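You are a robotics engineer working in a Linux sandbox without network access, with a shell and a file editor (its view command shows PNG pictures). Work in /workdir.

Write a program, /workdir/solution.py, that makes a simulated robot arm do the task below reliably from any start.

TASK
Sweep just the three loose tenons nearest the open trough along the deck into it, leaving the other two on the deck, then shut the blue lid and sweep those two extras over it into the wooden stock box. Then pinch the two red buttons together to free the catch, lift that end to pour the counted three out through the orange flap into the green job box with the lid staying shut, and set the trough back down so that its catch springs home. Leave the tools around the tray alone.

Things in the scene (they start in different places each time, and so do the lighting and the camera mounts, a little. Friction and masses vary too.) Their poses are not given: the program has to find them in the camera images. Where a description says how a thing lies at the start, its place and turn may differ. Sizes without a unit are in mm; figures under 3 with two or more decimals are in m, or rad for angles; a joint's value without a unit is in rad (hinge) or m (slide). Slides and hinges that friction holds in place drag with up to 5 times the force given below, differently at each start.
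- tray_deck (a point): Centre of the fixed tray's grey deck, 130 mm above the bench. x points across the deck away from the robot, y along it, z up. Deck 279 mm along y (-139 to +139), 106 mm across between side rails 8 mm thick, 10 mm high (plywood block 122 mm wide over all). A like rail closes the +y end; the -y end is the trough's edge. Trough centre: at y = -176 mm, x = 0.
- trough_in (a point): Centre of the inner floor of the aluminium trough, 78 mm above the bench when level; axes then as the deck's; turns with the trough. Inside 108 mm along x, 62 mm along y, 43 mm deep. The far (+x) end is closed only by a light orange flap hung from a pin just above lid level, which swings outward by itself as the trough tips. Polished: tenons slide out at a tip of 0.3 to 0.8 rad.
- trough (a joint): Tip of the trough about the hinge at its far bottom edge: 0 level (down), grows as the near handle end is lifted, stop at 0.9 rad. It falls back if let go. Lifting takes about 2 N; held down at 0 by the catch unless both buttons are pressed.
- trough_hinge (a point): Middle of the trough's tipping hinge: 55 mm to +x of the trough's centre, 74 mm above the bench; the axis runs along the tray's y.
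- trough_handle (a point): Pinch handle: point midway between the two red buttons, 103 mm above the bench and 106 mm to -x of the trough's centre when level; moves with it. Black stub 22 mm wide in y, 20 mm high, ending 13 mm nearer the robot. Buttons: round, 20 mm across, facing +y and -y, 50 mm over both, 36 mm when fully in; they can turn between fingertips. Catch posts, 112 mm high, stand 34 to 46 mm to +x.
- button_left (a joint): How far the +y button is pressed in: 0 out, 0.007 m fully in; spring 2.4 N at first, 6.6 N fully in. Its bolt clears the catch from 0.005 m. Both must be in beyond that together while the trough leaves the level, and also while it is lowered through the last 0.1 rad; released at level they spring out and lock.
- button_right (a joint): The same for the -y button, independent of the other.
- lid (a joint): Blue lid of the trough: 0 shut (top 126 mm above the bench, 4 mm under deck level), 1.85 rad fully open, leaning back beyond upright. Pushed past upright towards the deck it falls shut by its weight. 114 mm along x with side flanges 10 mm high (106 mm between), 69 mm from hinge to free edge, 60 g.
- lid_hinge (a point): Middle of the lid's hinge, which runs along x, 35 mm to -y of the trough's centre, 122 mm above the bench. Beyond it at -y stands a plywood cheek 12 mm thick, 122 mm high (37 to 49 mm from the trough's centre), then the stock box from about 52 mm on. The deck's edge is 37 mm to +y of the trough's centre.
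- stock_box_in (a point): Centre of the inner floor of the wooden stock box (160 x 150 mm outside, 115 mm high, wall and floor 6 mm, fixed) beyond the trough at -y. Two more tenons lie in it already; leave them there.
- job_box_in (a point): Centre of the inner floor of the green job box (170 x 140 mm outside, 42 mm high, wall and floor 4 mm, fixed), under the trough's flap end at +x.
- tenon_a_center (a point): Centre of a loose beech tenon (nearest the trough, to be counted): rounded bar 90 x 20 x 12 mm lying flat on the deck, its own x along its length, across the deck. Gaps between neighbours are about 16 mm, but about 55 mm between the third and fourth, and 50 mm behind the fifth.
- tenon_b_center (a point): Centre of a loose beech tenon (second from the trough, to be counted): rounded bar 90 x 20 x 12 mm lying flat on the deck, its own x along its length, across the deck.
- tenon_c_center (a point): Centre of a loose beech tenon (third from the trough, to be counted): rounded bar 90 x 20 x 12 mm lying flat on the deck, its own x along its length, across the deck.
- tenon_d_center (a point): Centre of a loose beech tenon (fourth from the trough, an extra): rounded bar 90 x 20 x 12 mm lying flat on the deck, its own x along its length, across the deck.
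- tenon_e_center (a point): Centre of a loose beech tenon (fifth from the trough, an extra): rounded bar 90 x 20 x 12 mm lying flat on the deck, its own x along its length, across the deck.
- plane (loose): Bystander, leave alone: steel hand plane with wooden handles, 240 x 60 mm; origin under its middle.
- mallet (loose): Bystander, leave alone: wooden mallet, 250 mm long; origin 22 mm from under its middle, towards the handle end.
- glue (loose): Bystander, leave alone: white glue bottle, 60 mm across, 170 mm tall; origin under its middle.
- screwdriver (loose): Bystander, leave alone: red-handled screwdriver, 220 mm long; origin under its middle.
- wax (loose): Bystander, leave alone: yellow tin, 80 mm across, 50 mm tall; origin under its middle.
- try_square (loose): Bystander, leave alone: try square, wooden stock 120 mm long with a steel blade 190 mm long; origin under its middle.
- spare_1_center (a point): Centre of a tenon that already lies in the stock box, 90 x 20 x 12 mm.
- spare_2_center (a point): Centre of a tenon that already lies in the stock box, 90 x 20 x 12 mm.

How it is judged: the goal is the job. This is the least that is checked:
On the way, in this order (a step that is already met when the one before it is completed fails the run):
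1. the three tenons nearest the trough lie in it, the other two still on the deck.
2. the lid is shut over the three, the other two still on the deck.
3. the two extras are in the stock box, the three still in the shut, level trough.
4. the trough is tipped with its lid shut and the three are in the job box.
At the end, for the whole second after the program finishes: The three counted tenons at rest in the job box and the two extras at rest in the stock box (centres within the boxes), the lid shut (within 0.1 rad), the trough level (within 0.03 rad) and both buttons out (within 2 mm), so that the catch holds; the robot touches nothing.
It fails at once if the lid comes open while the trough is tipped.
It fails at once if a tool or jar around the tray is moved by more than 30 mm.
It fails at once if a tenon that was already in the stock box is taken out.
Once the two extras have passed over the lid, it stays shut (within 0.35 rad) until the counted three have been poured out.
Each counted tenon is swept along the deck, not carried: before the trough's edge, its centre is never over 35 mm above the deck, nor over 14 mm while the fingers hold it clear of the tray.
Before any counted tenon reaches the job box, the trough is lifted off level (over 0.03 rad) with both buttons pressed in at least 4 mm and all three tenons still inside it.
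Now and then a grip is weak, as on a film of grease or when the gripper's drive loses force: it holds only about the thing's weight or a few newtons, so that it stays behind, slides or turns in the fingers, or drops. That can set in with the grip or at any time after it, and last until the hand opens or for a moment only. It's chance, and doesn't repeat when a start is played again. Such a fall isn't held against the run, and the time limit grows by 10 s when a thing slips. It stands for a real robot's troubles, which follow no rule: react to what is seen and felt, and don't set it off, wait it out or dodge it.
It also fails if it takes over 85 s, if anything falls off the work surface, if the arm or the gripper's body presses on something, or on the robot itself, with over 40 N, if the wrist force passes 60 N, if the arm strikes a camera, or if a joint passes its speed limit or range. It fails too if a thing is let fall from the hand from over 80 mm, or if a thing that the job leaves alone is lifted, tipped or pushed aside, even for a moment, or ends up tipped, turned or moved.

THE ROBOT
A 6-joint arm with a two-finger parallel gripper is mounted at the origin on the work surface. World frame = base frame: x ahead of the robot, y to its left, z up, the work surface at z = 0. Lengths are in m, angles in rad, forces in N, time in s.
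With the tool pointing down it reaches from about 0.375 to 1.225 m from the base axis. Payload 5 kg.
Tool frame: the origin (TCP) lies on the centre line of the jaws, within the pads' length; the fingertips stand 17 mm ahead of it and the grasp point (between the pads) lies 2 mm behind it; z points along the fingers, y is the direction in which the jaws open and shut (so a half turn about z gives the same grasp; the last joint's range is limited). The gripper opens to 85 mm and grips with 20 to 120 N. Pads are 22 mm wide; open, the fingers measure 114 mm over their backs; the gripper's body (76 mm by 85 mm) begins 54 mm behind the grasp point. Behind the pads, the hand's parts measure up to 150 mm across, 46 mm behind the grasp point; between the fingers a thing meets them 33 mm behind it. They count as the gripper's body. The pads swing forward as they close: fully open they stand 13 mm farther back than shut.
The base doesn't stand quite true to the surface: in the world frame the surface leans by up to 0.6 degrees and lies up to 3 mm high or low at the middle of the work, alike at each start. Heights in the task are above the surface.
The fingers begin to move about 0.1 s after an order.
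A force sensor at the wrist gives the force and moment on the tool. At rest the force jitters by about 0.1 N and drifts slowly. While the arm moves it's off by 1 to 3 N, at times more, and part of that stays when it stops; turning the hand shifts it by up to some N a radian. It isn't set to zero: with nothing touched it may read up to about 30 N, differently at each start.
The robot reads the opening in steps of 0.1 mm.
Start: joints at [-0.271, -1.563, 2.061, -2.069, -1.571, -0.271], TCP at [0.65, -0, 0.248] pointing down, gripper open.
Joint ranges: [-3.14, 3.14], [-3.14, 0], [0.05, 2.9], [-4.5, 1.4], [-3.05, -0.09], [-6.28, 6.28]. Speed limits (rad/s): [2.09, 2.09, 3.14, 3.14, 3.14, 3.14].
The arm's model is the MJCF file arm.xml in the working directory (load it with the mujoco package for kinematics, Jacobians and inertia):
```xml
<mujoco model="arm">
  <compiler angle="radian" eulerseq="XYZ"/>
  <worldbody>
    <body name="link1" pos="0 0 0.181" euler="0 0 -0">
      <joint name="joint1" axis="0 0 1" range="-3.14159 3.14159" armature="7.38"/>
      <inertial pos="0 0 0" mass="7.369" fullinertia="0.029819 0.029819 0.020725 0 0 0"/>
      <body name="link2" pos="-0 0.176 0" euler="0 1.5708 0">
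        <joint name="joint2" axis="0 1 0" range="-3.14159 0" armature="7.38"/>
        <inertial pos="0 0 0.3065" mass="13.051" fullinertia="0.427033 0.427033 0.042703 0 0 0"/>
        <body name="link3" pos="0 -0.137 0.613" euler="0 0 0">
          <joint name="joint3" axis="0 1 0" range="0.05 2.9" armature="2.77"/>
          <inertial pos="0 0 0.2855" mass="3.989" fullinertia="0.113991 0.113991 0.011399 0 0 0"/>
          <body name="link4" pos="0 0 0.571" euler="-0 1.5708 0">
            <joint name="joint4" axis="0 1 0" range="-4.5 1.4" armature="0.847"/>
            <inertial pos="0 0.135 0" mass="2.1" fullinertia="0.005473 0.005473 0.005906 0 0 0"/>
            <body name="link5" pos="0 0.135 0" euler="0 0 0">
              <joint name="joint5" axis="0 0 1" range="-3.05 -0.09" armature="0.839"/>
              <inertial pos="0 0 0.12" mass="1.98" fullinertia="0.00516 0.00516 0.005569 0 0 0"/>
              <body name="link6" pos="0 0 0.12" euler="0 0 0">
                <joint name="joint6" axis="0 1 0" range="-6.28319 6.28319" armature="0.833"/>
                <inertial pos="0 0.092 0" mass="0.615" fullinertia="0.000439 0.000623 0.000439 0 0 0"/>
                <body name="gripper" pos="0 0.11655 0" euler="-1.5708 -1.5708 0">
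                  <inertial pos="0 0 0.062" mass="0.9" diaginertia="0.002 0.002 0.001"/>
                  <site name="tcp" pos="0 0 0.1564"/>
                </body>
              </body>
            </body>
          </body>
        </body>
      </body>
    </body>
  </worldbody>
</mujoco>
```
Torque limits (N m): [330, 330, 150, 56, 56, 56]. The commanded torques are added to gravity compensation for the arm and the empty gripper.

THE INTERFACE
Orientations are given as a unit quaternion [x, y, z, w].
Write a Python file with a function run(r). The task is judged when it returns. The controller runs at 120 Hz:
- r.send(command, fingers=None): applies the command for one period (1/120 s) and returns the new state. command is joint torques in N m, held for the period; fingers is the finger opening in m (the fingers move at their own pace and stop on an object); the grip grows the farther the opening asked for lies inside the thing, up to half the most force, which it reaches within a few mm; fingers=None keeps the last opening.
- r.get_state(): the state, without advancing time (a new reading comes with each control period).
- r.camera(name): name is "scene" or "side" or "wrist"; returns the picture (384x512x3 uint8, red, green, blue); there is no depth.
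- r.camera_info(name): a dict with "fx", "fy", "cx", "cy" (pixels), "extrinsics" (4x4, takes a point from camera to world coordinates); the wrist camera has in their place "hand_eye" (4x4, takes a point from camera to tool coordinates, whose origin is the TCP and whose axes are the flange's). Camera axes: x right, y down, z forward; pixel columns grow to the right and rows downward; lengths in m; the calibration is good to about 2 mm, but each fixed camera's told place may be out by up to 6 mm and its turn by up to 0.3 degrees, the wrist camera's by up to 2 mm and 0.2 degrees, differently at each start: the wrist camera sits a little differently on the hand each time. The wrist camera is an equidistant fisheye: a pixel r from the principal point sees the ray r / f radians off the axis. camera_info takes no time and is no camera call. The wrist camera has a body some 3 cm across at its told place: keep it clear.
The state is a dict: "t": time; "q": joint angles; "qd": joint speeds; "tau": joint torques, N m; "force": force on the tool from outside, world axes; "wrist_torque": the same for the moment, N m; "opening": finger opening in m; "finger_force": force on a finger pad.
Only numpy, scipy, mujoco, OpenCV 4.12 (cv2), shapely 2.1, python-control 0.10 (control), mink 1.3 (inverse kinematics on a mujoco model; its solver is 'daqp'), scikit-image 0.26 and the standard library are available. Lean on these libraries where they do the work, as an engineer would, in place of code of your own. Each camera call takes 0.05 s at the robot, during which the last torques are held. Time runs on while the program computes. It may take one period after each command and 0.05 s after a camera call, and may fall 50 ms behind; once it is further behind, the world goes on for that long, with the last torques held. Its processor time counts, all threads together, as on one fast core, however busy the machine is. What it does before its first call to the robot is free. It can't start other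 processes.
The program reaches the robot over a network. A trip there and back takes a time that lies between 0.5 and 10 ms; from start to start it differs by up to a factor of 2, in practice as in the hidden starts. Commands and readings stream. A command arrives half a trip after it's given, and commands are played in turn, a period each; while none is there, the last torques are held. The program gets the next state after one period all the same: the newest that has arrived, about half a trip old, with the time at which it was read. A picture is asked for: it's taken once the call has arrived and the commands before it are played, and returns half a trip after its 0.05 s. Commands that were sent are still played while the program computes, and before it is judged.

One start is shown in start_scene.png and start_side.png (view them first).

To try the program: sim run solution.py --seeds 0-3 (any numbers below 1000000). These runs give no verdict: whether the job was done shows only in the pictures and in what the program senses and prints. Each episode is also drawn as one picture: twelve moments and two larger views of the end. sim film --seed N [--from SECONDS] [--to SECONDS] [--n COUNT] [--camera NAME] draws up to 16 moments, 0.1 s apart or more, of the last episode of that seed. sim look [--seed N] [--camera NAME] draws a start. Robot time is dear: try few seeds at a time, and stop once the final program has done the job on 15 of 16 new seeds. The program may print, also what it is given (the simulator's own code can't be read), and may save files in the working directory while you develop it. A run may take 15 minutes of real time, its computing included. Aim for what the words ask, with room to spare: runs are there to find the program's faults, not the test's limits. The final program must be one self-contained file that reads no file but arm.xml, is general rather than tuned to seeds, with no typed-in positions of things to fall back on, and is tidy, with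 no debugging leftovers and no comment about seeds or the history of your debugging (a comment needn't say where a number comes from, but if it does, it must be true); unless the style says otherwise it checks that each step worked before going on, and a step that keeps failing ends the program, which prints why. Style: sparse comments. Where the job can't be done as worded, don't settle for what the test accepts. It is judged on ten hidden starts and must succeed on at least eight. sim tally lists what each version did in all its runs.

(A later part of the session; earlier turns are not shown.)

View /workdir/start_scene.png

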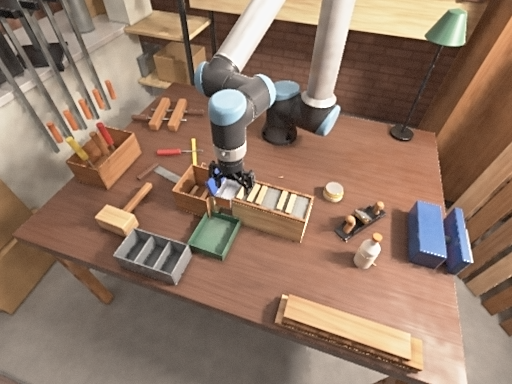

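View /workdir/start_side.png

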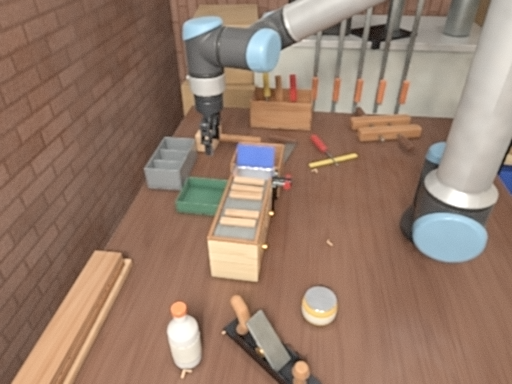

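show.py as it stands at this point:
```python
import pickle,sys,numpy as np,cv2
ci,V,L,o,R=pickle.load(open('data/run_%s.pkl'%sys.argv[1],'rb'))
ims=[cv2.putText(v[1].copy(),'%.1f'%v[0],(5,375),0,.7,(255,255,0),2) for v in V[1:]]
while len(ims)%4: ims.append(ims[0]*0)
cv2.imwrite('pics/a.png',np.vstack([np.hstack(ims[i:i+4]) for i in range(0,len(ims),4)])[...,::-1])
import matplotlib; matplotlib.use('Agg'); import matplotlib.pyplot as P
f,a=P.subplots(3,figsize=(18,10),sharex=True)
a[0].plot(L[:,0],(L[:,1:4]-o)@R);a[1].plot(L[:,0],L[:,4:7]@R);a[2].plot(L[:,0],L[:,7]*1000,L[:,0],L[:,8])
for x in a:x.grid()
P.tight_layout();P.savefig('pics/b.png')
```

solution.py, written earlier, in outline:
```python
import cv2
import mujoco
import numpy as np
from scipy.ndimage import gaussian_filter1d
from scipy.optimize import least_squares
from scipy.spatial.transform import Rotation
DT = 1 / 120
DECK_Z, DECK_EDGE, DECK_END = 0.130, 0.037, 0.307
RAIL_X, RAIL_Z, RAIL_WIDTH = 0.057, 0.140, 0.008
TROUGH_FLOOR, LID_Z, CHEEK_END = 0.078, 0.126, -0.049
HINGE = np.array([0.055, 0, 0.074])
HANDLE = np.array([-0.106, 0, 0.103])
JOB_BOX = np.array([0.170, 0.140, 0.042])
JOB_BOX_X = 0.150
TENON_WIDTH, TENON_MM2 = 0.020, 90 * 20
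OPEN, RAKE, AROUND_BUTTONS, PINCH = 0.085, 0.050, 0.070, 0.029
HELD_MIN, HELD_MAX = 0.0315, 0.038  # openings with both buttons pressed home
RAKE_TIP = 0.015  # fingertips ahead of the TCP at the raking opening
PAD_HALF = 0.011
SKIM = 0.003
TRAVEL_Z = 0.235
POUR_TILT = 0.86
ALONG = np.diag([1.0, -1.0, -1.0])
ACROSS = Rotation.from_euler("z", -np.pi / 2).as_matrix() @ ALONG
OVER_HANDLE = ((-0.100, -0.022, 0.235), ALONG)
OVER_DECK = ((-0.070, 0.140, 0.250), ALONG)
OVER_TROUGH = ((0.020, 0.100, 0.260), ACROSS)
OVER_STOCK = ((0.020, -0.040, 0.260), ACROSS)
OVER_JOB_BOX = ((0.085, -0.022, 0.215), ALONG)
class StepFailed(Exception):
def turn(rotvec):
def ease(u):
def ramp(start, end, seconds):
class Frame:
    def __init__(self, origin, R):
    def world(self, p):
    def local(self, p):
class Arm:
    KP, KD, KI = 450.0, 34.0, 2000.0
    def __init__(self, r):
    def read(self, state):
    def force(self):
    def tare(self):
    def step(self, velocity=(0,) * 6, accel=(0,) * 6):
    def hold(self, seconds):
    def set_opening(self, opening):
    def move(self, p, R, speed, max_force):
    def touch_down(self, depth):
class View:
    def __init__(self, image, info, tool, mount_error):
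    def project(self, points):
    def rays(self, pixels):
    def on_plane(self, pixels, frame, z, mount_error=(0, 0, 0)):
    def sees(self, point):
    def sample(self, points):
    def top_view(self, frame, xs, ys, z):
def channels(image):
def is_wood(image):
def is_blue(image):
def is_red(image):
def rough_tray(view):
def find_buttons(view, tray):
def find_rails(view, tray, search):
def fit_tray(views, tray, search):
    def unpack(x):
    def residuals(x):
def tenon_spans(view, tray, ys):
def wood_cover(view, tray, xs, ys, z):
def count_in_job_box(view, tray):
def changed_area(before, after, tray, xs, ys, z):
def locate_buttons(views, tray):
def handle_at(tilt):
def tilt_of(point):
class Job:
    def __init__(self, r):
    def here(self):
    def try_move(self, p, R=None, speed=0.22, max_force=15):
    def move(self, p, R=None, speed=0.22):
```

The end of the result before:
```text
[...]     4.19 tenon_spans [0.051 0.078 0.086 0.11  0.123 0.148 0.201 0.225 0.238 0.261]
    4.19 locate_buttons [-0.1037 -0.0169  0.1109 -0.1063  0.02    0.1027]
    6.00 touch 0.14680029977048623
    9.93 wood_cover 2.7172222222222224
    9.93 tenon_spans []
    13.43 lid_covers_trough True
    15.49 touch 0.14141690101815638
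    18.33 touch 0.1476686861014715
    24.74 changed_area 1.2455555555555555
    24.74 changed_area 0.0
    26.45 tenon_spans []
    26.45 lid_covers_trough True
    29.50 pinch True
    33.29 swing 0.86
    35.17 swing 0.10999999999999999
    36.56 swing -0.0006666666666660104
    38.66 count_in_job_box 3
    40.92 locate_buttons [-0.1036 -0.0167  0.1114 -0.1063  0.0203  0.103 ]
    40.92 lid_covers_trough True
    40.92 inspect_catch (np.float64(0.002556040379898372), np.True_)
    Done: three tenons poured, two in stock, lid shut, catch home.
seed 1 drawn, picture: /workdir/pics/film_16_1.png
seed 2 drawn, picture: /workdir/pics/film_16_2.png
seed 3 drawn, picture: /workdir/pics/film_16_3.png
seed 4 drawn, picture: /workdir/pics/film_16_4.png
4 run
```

```bash
cd /workdir; python show.py 10713; cat > multi.py <<'E'
import pickle,sys,numpy as np,cv2
rows=[]
for k in sys.argv[1:]:
    ci,V,L,o,R=pickle.load(open('data/run_%s.pkl'%k,'rb'))
    rows.append(np.hstack([V[i][1][:260] for i in (4,6,-3,-1)]))
cv2.imwrite('pics/a.png',np.vstack(rows)[...,::-1])
E
python multi.py 10713 2718 33228 82415
```

View /workdir/pics/a.png

View /workdir/pics/b.png

View /workdir/pics/film_16_3.png

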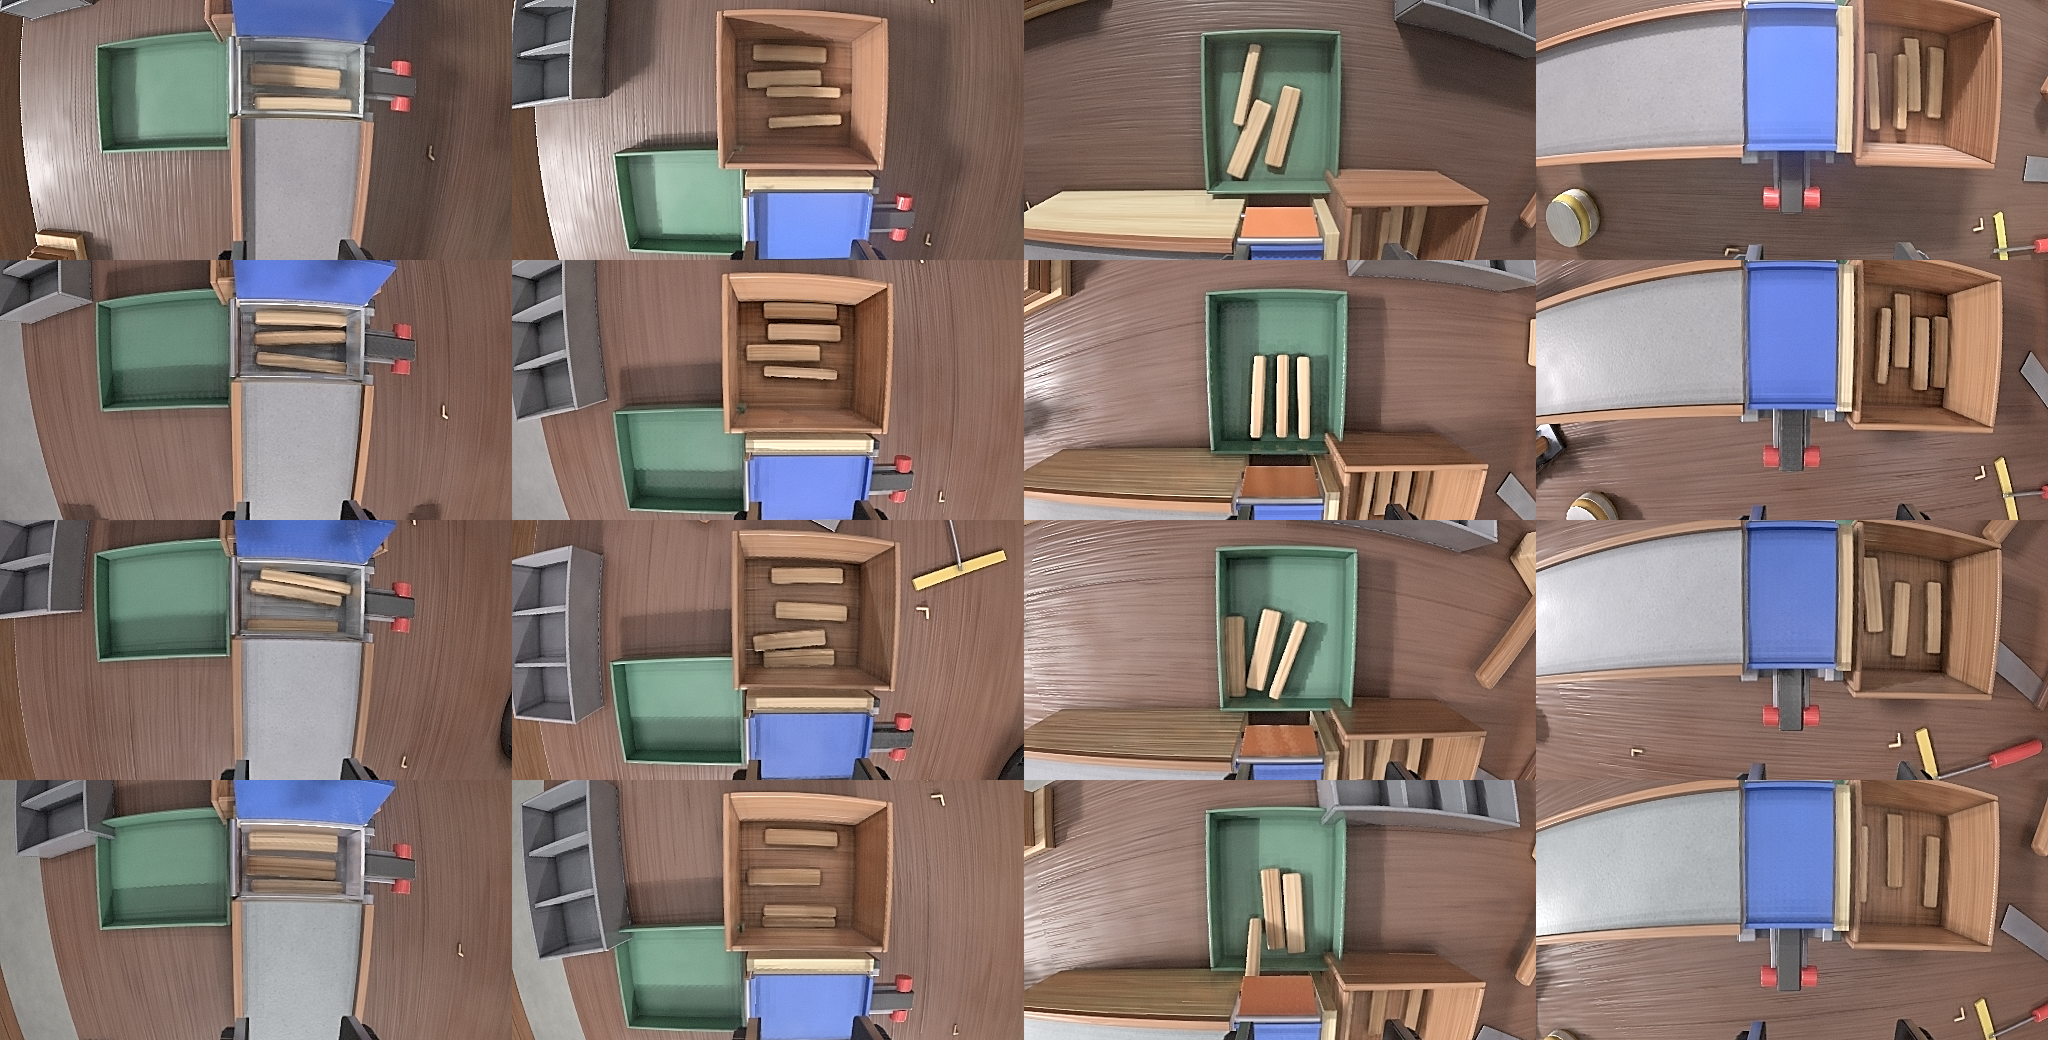

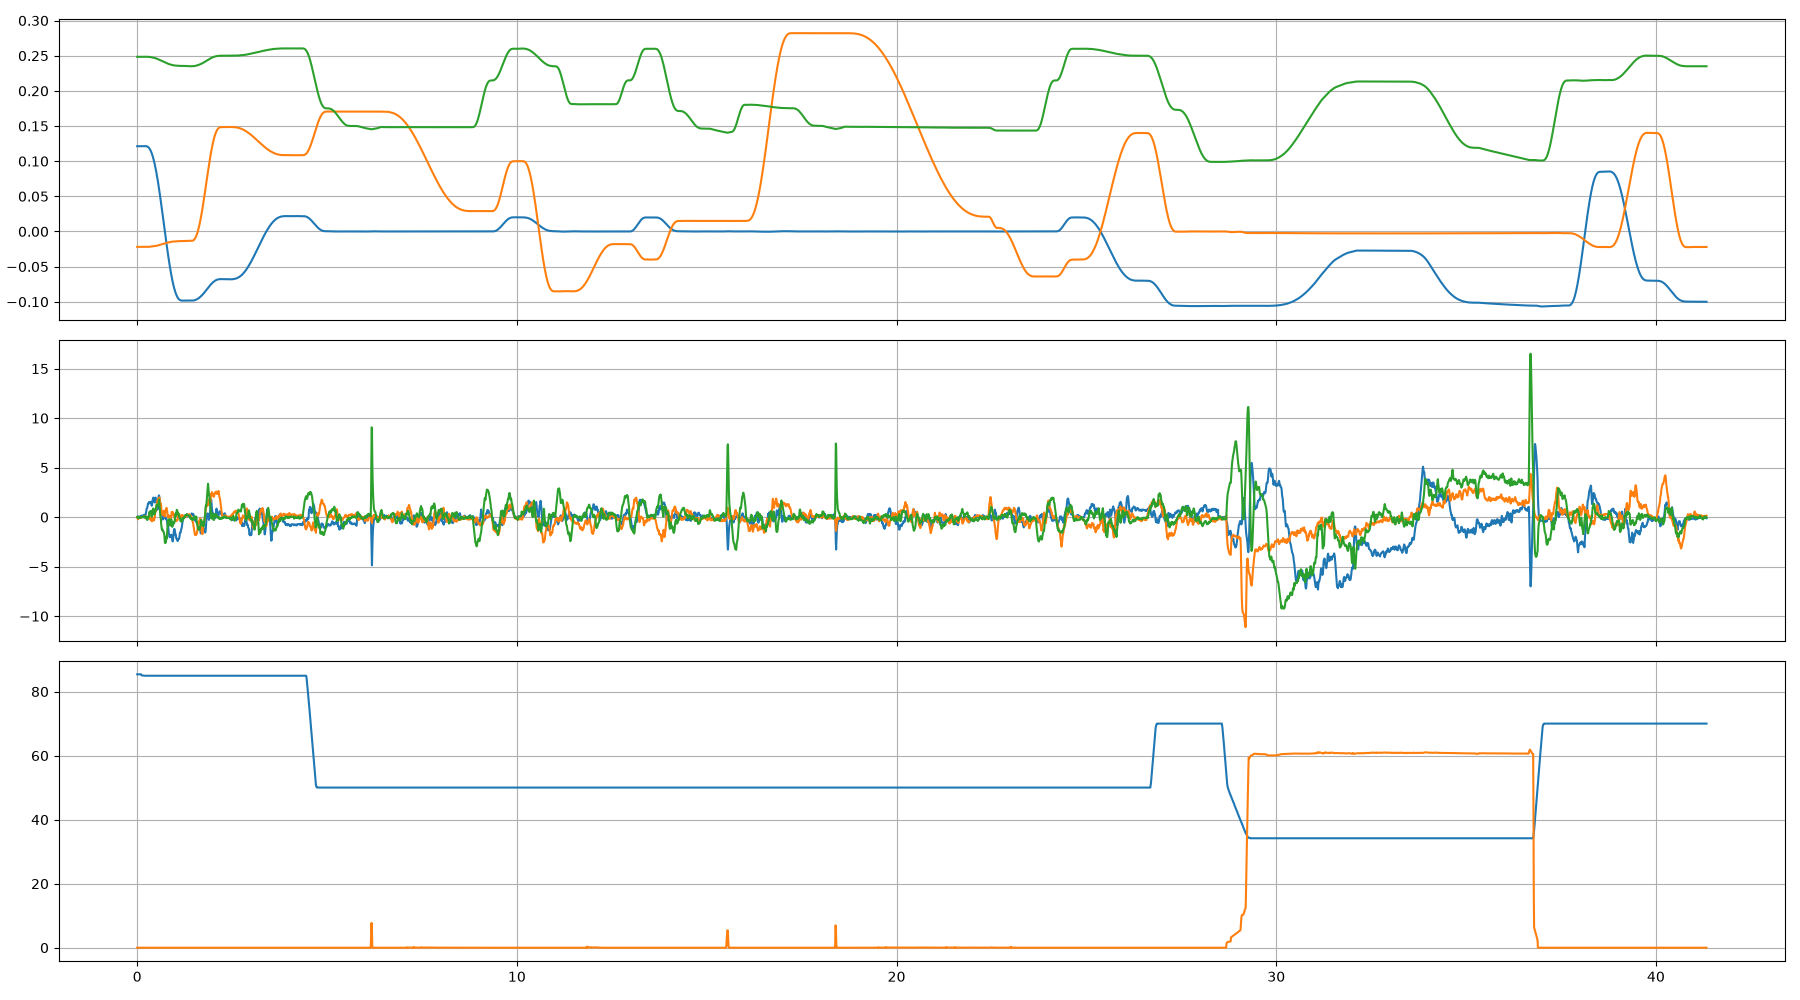

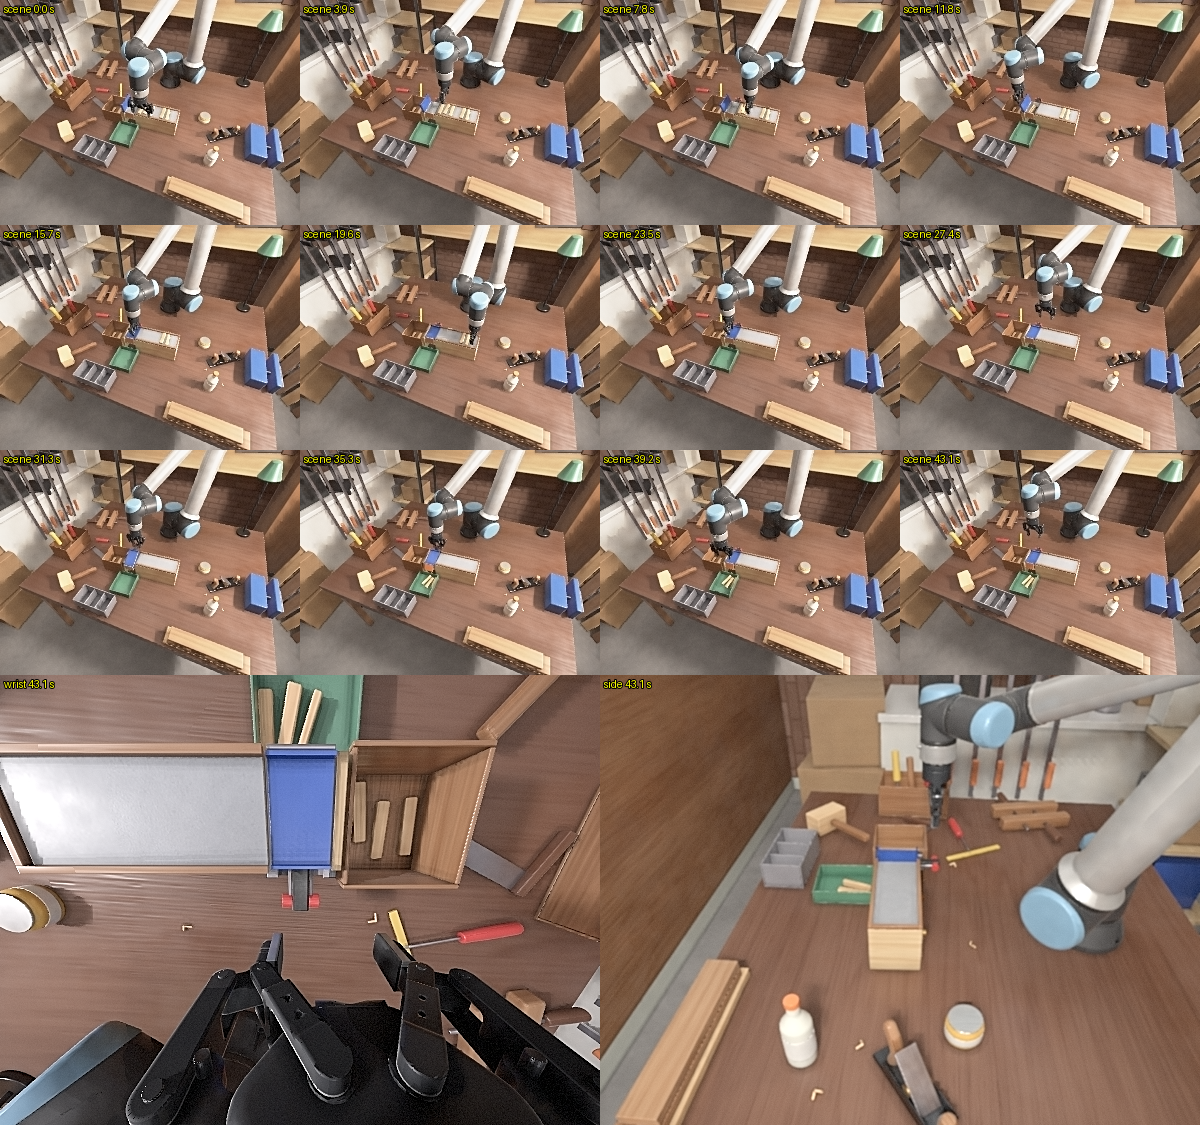

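```bash
cd /workdir; cat > st.py <<'E'
from solution import *
import pickle,sys
cols=[]
for k in sys.argv[1:]:
    ci,V,L,o,R=pickle.load(open('data/run_%s.pkl'%k,'rb'));T=Frame(o,R)
    W=[View(v[1],ci,Frame(v[2],v[3]),v[4]) for v in V]
    c=[W[i].top_view(T,(-.09,.09),(-.22,-.04),.016) for i in (5,6)]+[W[-3].top_view(T,(.04,.25),(-.09,.09),.042)]
    cols.append(np.vstack(c))
cv2.imwrite('pics/a.png',cv2.resize(np.hstack(cols),None,fx=2,fy=2)[...,::-1])
E
python st.py 36439 10713 2718 33228 82415; sim film --seed 4 --from 30.4 --to 32.2 --n 12 --camera wrist
```

View /workdir/pics/a.png

```text
picture: /workdir/pics/part_0_4.png
[ WARN:0@0.586] global loadsave.cpp:1063 imwrite_ Unsupported depth image for selected encoder is fallbacked to CV_8U.
```

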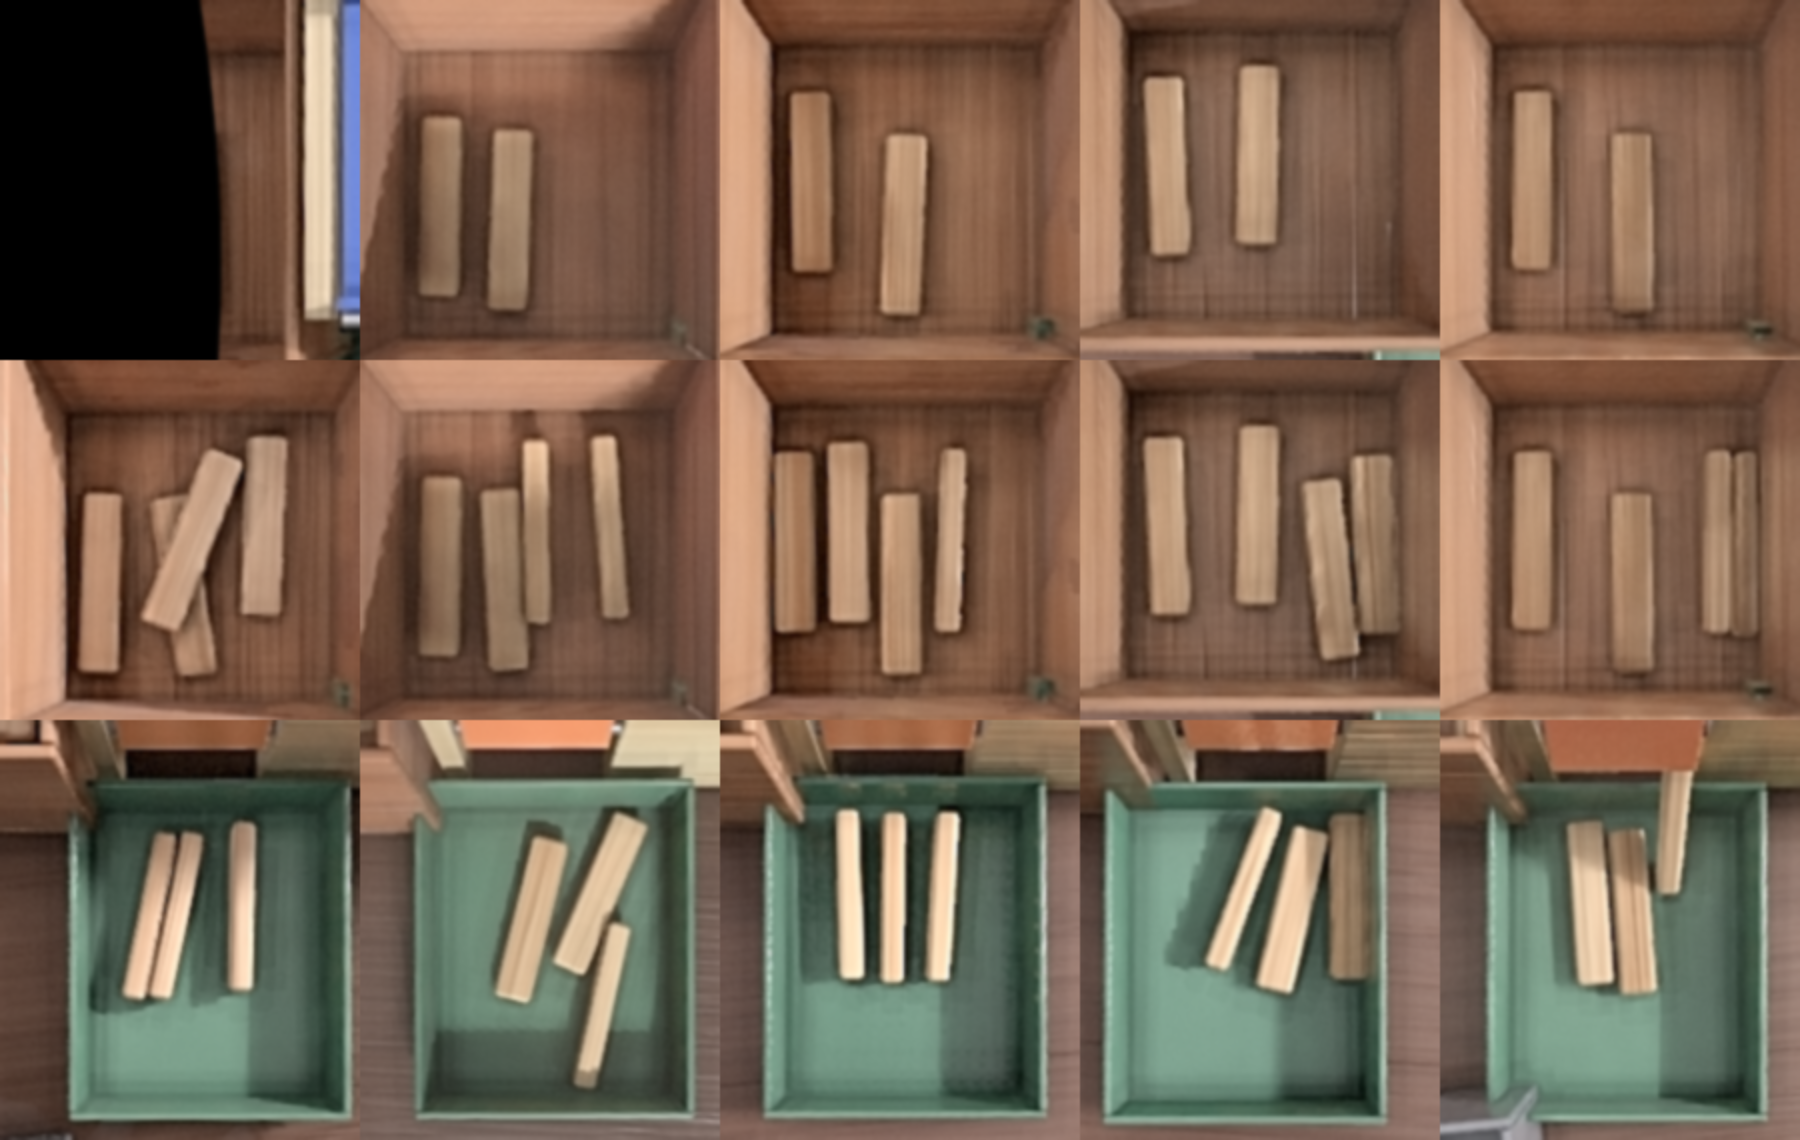

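View /workdir/pics/part_0_4.png

```bash
cd /workdir; cat > m_pour.py <<'E'
import mujoco,numpy as np,sys
from multiprocessing import Pool
def ease(u): u=np.clip(u,0,1);return u**3*(10-15*u+6*u*u)
def mesh():
    P=[]
    for x in(-.045,.045):
        for sy in(-1,1):
            for sz in(-1,1):
                for a in np.linspace(0,np.pi/2,3): P+= [x,sy*(.007+.003*np.cos(a)),sz*(.003+.003*np.sin(a))]
    return ' '.join('%.5f'%p for p in P)
def build(rng):
    mt=rng.uniform(.28,.6);mb=rng.uniform(.4,1.0);mw=rng.uniform(.35,.7)
    ten='';edge=rng.random(3)<.6;w=np.where(edge,.012,.02);g=rng.dirichlet(np.ones(4))*(.0615-w.sum());y=-.0308
    for i in range(3):
        y+=g[i]+w[i]/2
        ten+=f'<body pos="{rng.uniform(-.007,.007)} {y} {.078+(.0101 if edge[i] else .0061)}" euler="{90*edge[i]} 0 0"><freejoint/><geom type="mesh" mesh="t" mass=".015" friction="{mw}"/></body>';y+=w[i]/2
    return mujoco.MjModel.from_xml_string(f'''<mujoco><option timestep=".001" cone="elliptic" impratio="5" integrator="implicitfast"/><default><geom solref=".006 1"/></default><asset><mesh name="t" vertex="{mesh()}"/></asset><worldbody>
<geom type="box" pos=".155 0 -.006" size=".2 .2 .01" friction="{mb}"/><geom type="box" pos=".072 0 .021" size=".002 .07 .021" friction="{mb}"/><geom type="box" pos=".238 0 .021" size=".002 .07 .021"/>
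<geom type="box" pos=".155 .068 .021" size=".085 .002 .021"/><geom type="box" pos=".155 -.068 .021" size=".085 .002 .021"/>
<body pos=".055 0 .074"><joint name="j" axis="0 1 0" armature="1"/>
<geom type="box" pos="-.056 0 .002" size=".056 .034 .002" friction="{mt}" priority="1"/><geom type="box" pos="-.056 .033 .025" size=".055 .002 .022" friction="{mt}" priority="1"/><geom type="box" pos="-.056 -.033 .025" size=".055 .002 .022" friction="{mt}" priority="1"/><geom type="box" pos="-.056 0 .05" size=".055 .034 .002"/><geom type="box" pos="-.111 0 .025" size=".002 .034 .022"/>
<body pos=".002 0 .055"><joint axis="0 1 0" range="-120 0" damping="2e-5"/><geom type="box" pos="0 0 -.025" size=".001 .033 .025" mass="{rng.uniform(.006,.02)}" friction="{mt}" priority="1"/></body></body>{ten}</worldbody>
<actuator><position joint="j" kp="10000" kv="200"/></actuator></mujoco>''')
PR={'2.6':[(.86,2.6),(.86,1.2)],'5':[(.86,5),(.86,1.2)],'1.6':[(.86,1.6),(.86,1.2)],'1.1':[(.15,.7),(.86,1.),(.86,1.2)],'.7':[(.2,.7),(.86,.7),(.86,1.2)],
'2.6+.89':[(.89,2.6),(.89,1.2)],
'2.6+shake':[(.86,2.6),(.86,.5)]+[(.76,.2),(.86,.2)]*3,
'2.6+rock':[(.86,2.6),(.86,.5),(.4,1),(.86,1),(.86,.5)],
'2.6x2':[(.86,2.6),(.86,.5),(0,2),(.86,2),(.86,.5)]}
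def go(a):
    name,seed=a;m=build(np.random.default_rng(seed));d=mujoco.MjData(m);q=0
    for e,T in PR[name]+[(0,2),(0,.3)]:
        n=int(T*200)
        for i in range(n): d.ctrl[0]=q+(e-q)*ease((i+1)/n);mujoco.mj_step(m,d,5)
        q=e
    P=d.xpos[-3:];return (P[:,2]>.036).any(),(P[:,2]>.026).any(),(P[:,0]>.24).any()|(P[:,0]<.07).any()
if __name__=='__main__':
    with Pool(4) as p:
        for n in PR: print(n,np.mean(p.map(go,[(n,s) for s in range(150)]),0),flush=True)
E
time python m_pour.py
cat > m_drop.py <<'E'
from m_pour import *
def go(a):
    v,seed=a;rng=np.random.default_rng(seed);mw=rng.uniform(.35,.7);gap=rng.uniform(0,.008)
    B=lambda p,s:f'<geom type="box" pos="{p}" size="{s}" friction="{mw}"/>'
    T=lambda x,y,z:f'<body pos="{x} {y} {z}"><freejoint/><geom type="mesh" mesh="t" mass=".015" friction="{mw}"/></body>'
    m=mujoco.MjModel.from_xml_string(f'''<mujoco><option timestep=".001" cone="elliptic" impratio="5" integrator="implicitfast"/><default><geom solref=".006 1"/></default><asset><mesh name="t" vertex="{mesh()}"/></asset><worldbody>
{B("0 .02 .124",".057 .055 .002")}{B("0 -.043 .061",".06 .006 .061")}<body pos="0 {-.052-gap} 0" euler="0 0 {rng.uniform(-2,2)}">{B("0 -.003 .0575",".08 .003 .0575")}{B("0 -.147 .0575",".08 .003 .0575")}{B("0 -.075 -.004",".08 .075 .01")}</body>
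<body pos="0 .005 .149"><joint name="j" type="slide" axis="0 1 0" armature="1"/>{B(".029 0 0",".004 .011 .02")}{B("-.029 0 0",".004 .011 .02")}</body>
{T(rng.uniform(-.005,.005),-.0162,.132)}{T(rng.uniform(-.005,.005),-.0364,.132)}{T(.01,-.122-gap-rng.uniform(0,.016),.012)}{T(0,-.172-gap,.012)}</worldbody><actuator><position joint="j" kp="10000" kv="200"/></actuator></mujoco>''')
    d=mujoco.MjData(m);mujoco.mj_step(m,d,200);p0=d.xpos[-2:].copy();n=int(.069/abs(v)*200)
    for i in range(n+150): d.ctrl[0]=-.069*(ease(i/n) if v>0 else min(i/n,1));mujoco.mj_step(m,d,5)
    s=np.linalg.norm(d.xpos[-2:]-p0,axis=1).max();return s>.002,s>.005,s>.01,(d.xpos[-4:-2,2]>.1).any()
if __name__=='__main__':
    with Pool(4) as p:
        for v in (.15,.07,.04,.02,-.05,-.03,-.015): print(v,np.mean(p.map(go,[(v,s) for s in range(150)]),0),flush=True)
E
time python m_drop.py
```

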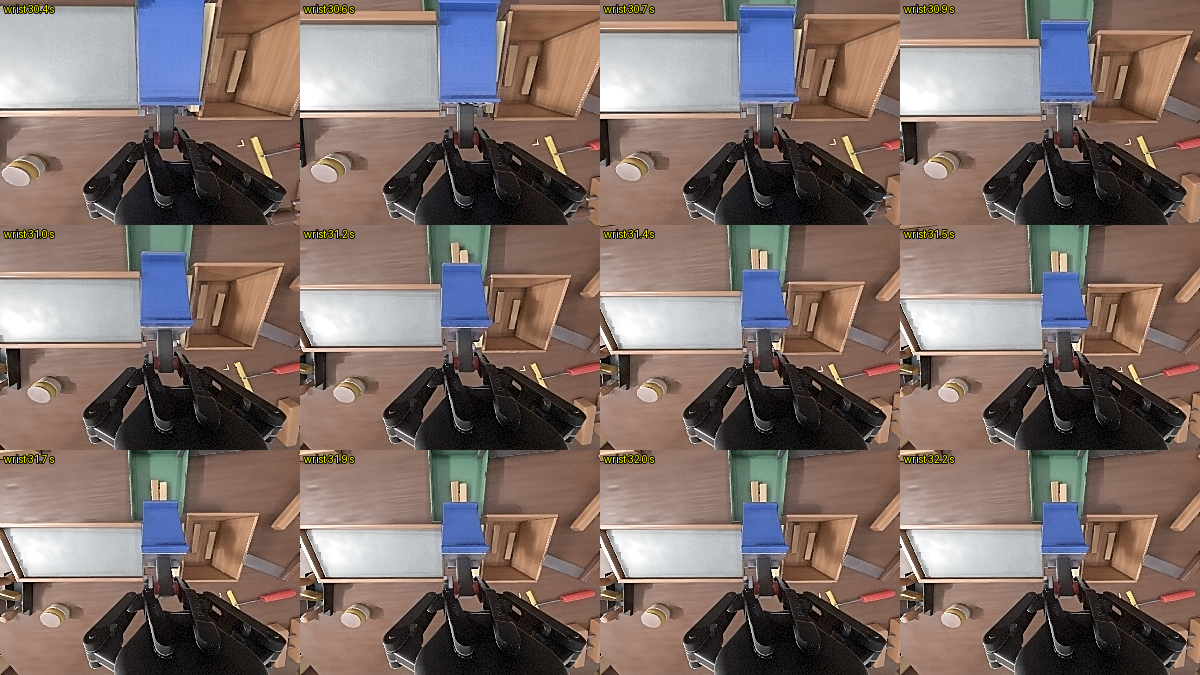

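```text
2.6 [1. 1. 0.]
5 [1. 1. 0.]
1.6 [1. 1. 0.]
1.1 [1. 1. 0.]
.7 [1. 1. 0.]
2.6+.89 [1. 1. 0.]
2.6+shake [1. 1. 0.]
2.6+rock [1. 1. 0.]
2.6x2 [1. 1. 0.]
0.15 [0.51333333 0.22666667 0.06       0.        ]
0.07 [0.08       0.02       0.         0.02666667]
0.04 [0.13333333 0.01333333 0.         0.03333333]
0.02 [0.16666667 0.02666667 0.         0.        ]
-0.05 [0.15333333 0.03333333 0.         0.        ]
-0.03 [0.19333333 0.04       0.         0.        ]
-0.015 [0.12666667 0.01333333 0.         0.        ]

real	1m14.626s
user	4m35.421s
sys	0m0.195s

real	0m27.158s
user	1m40.860s
sys	0m0.167s
```

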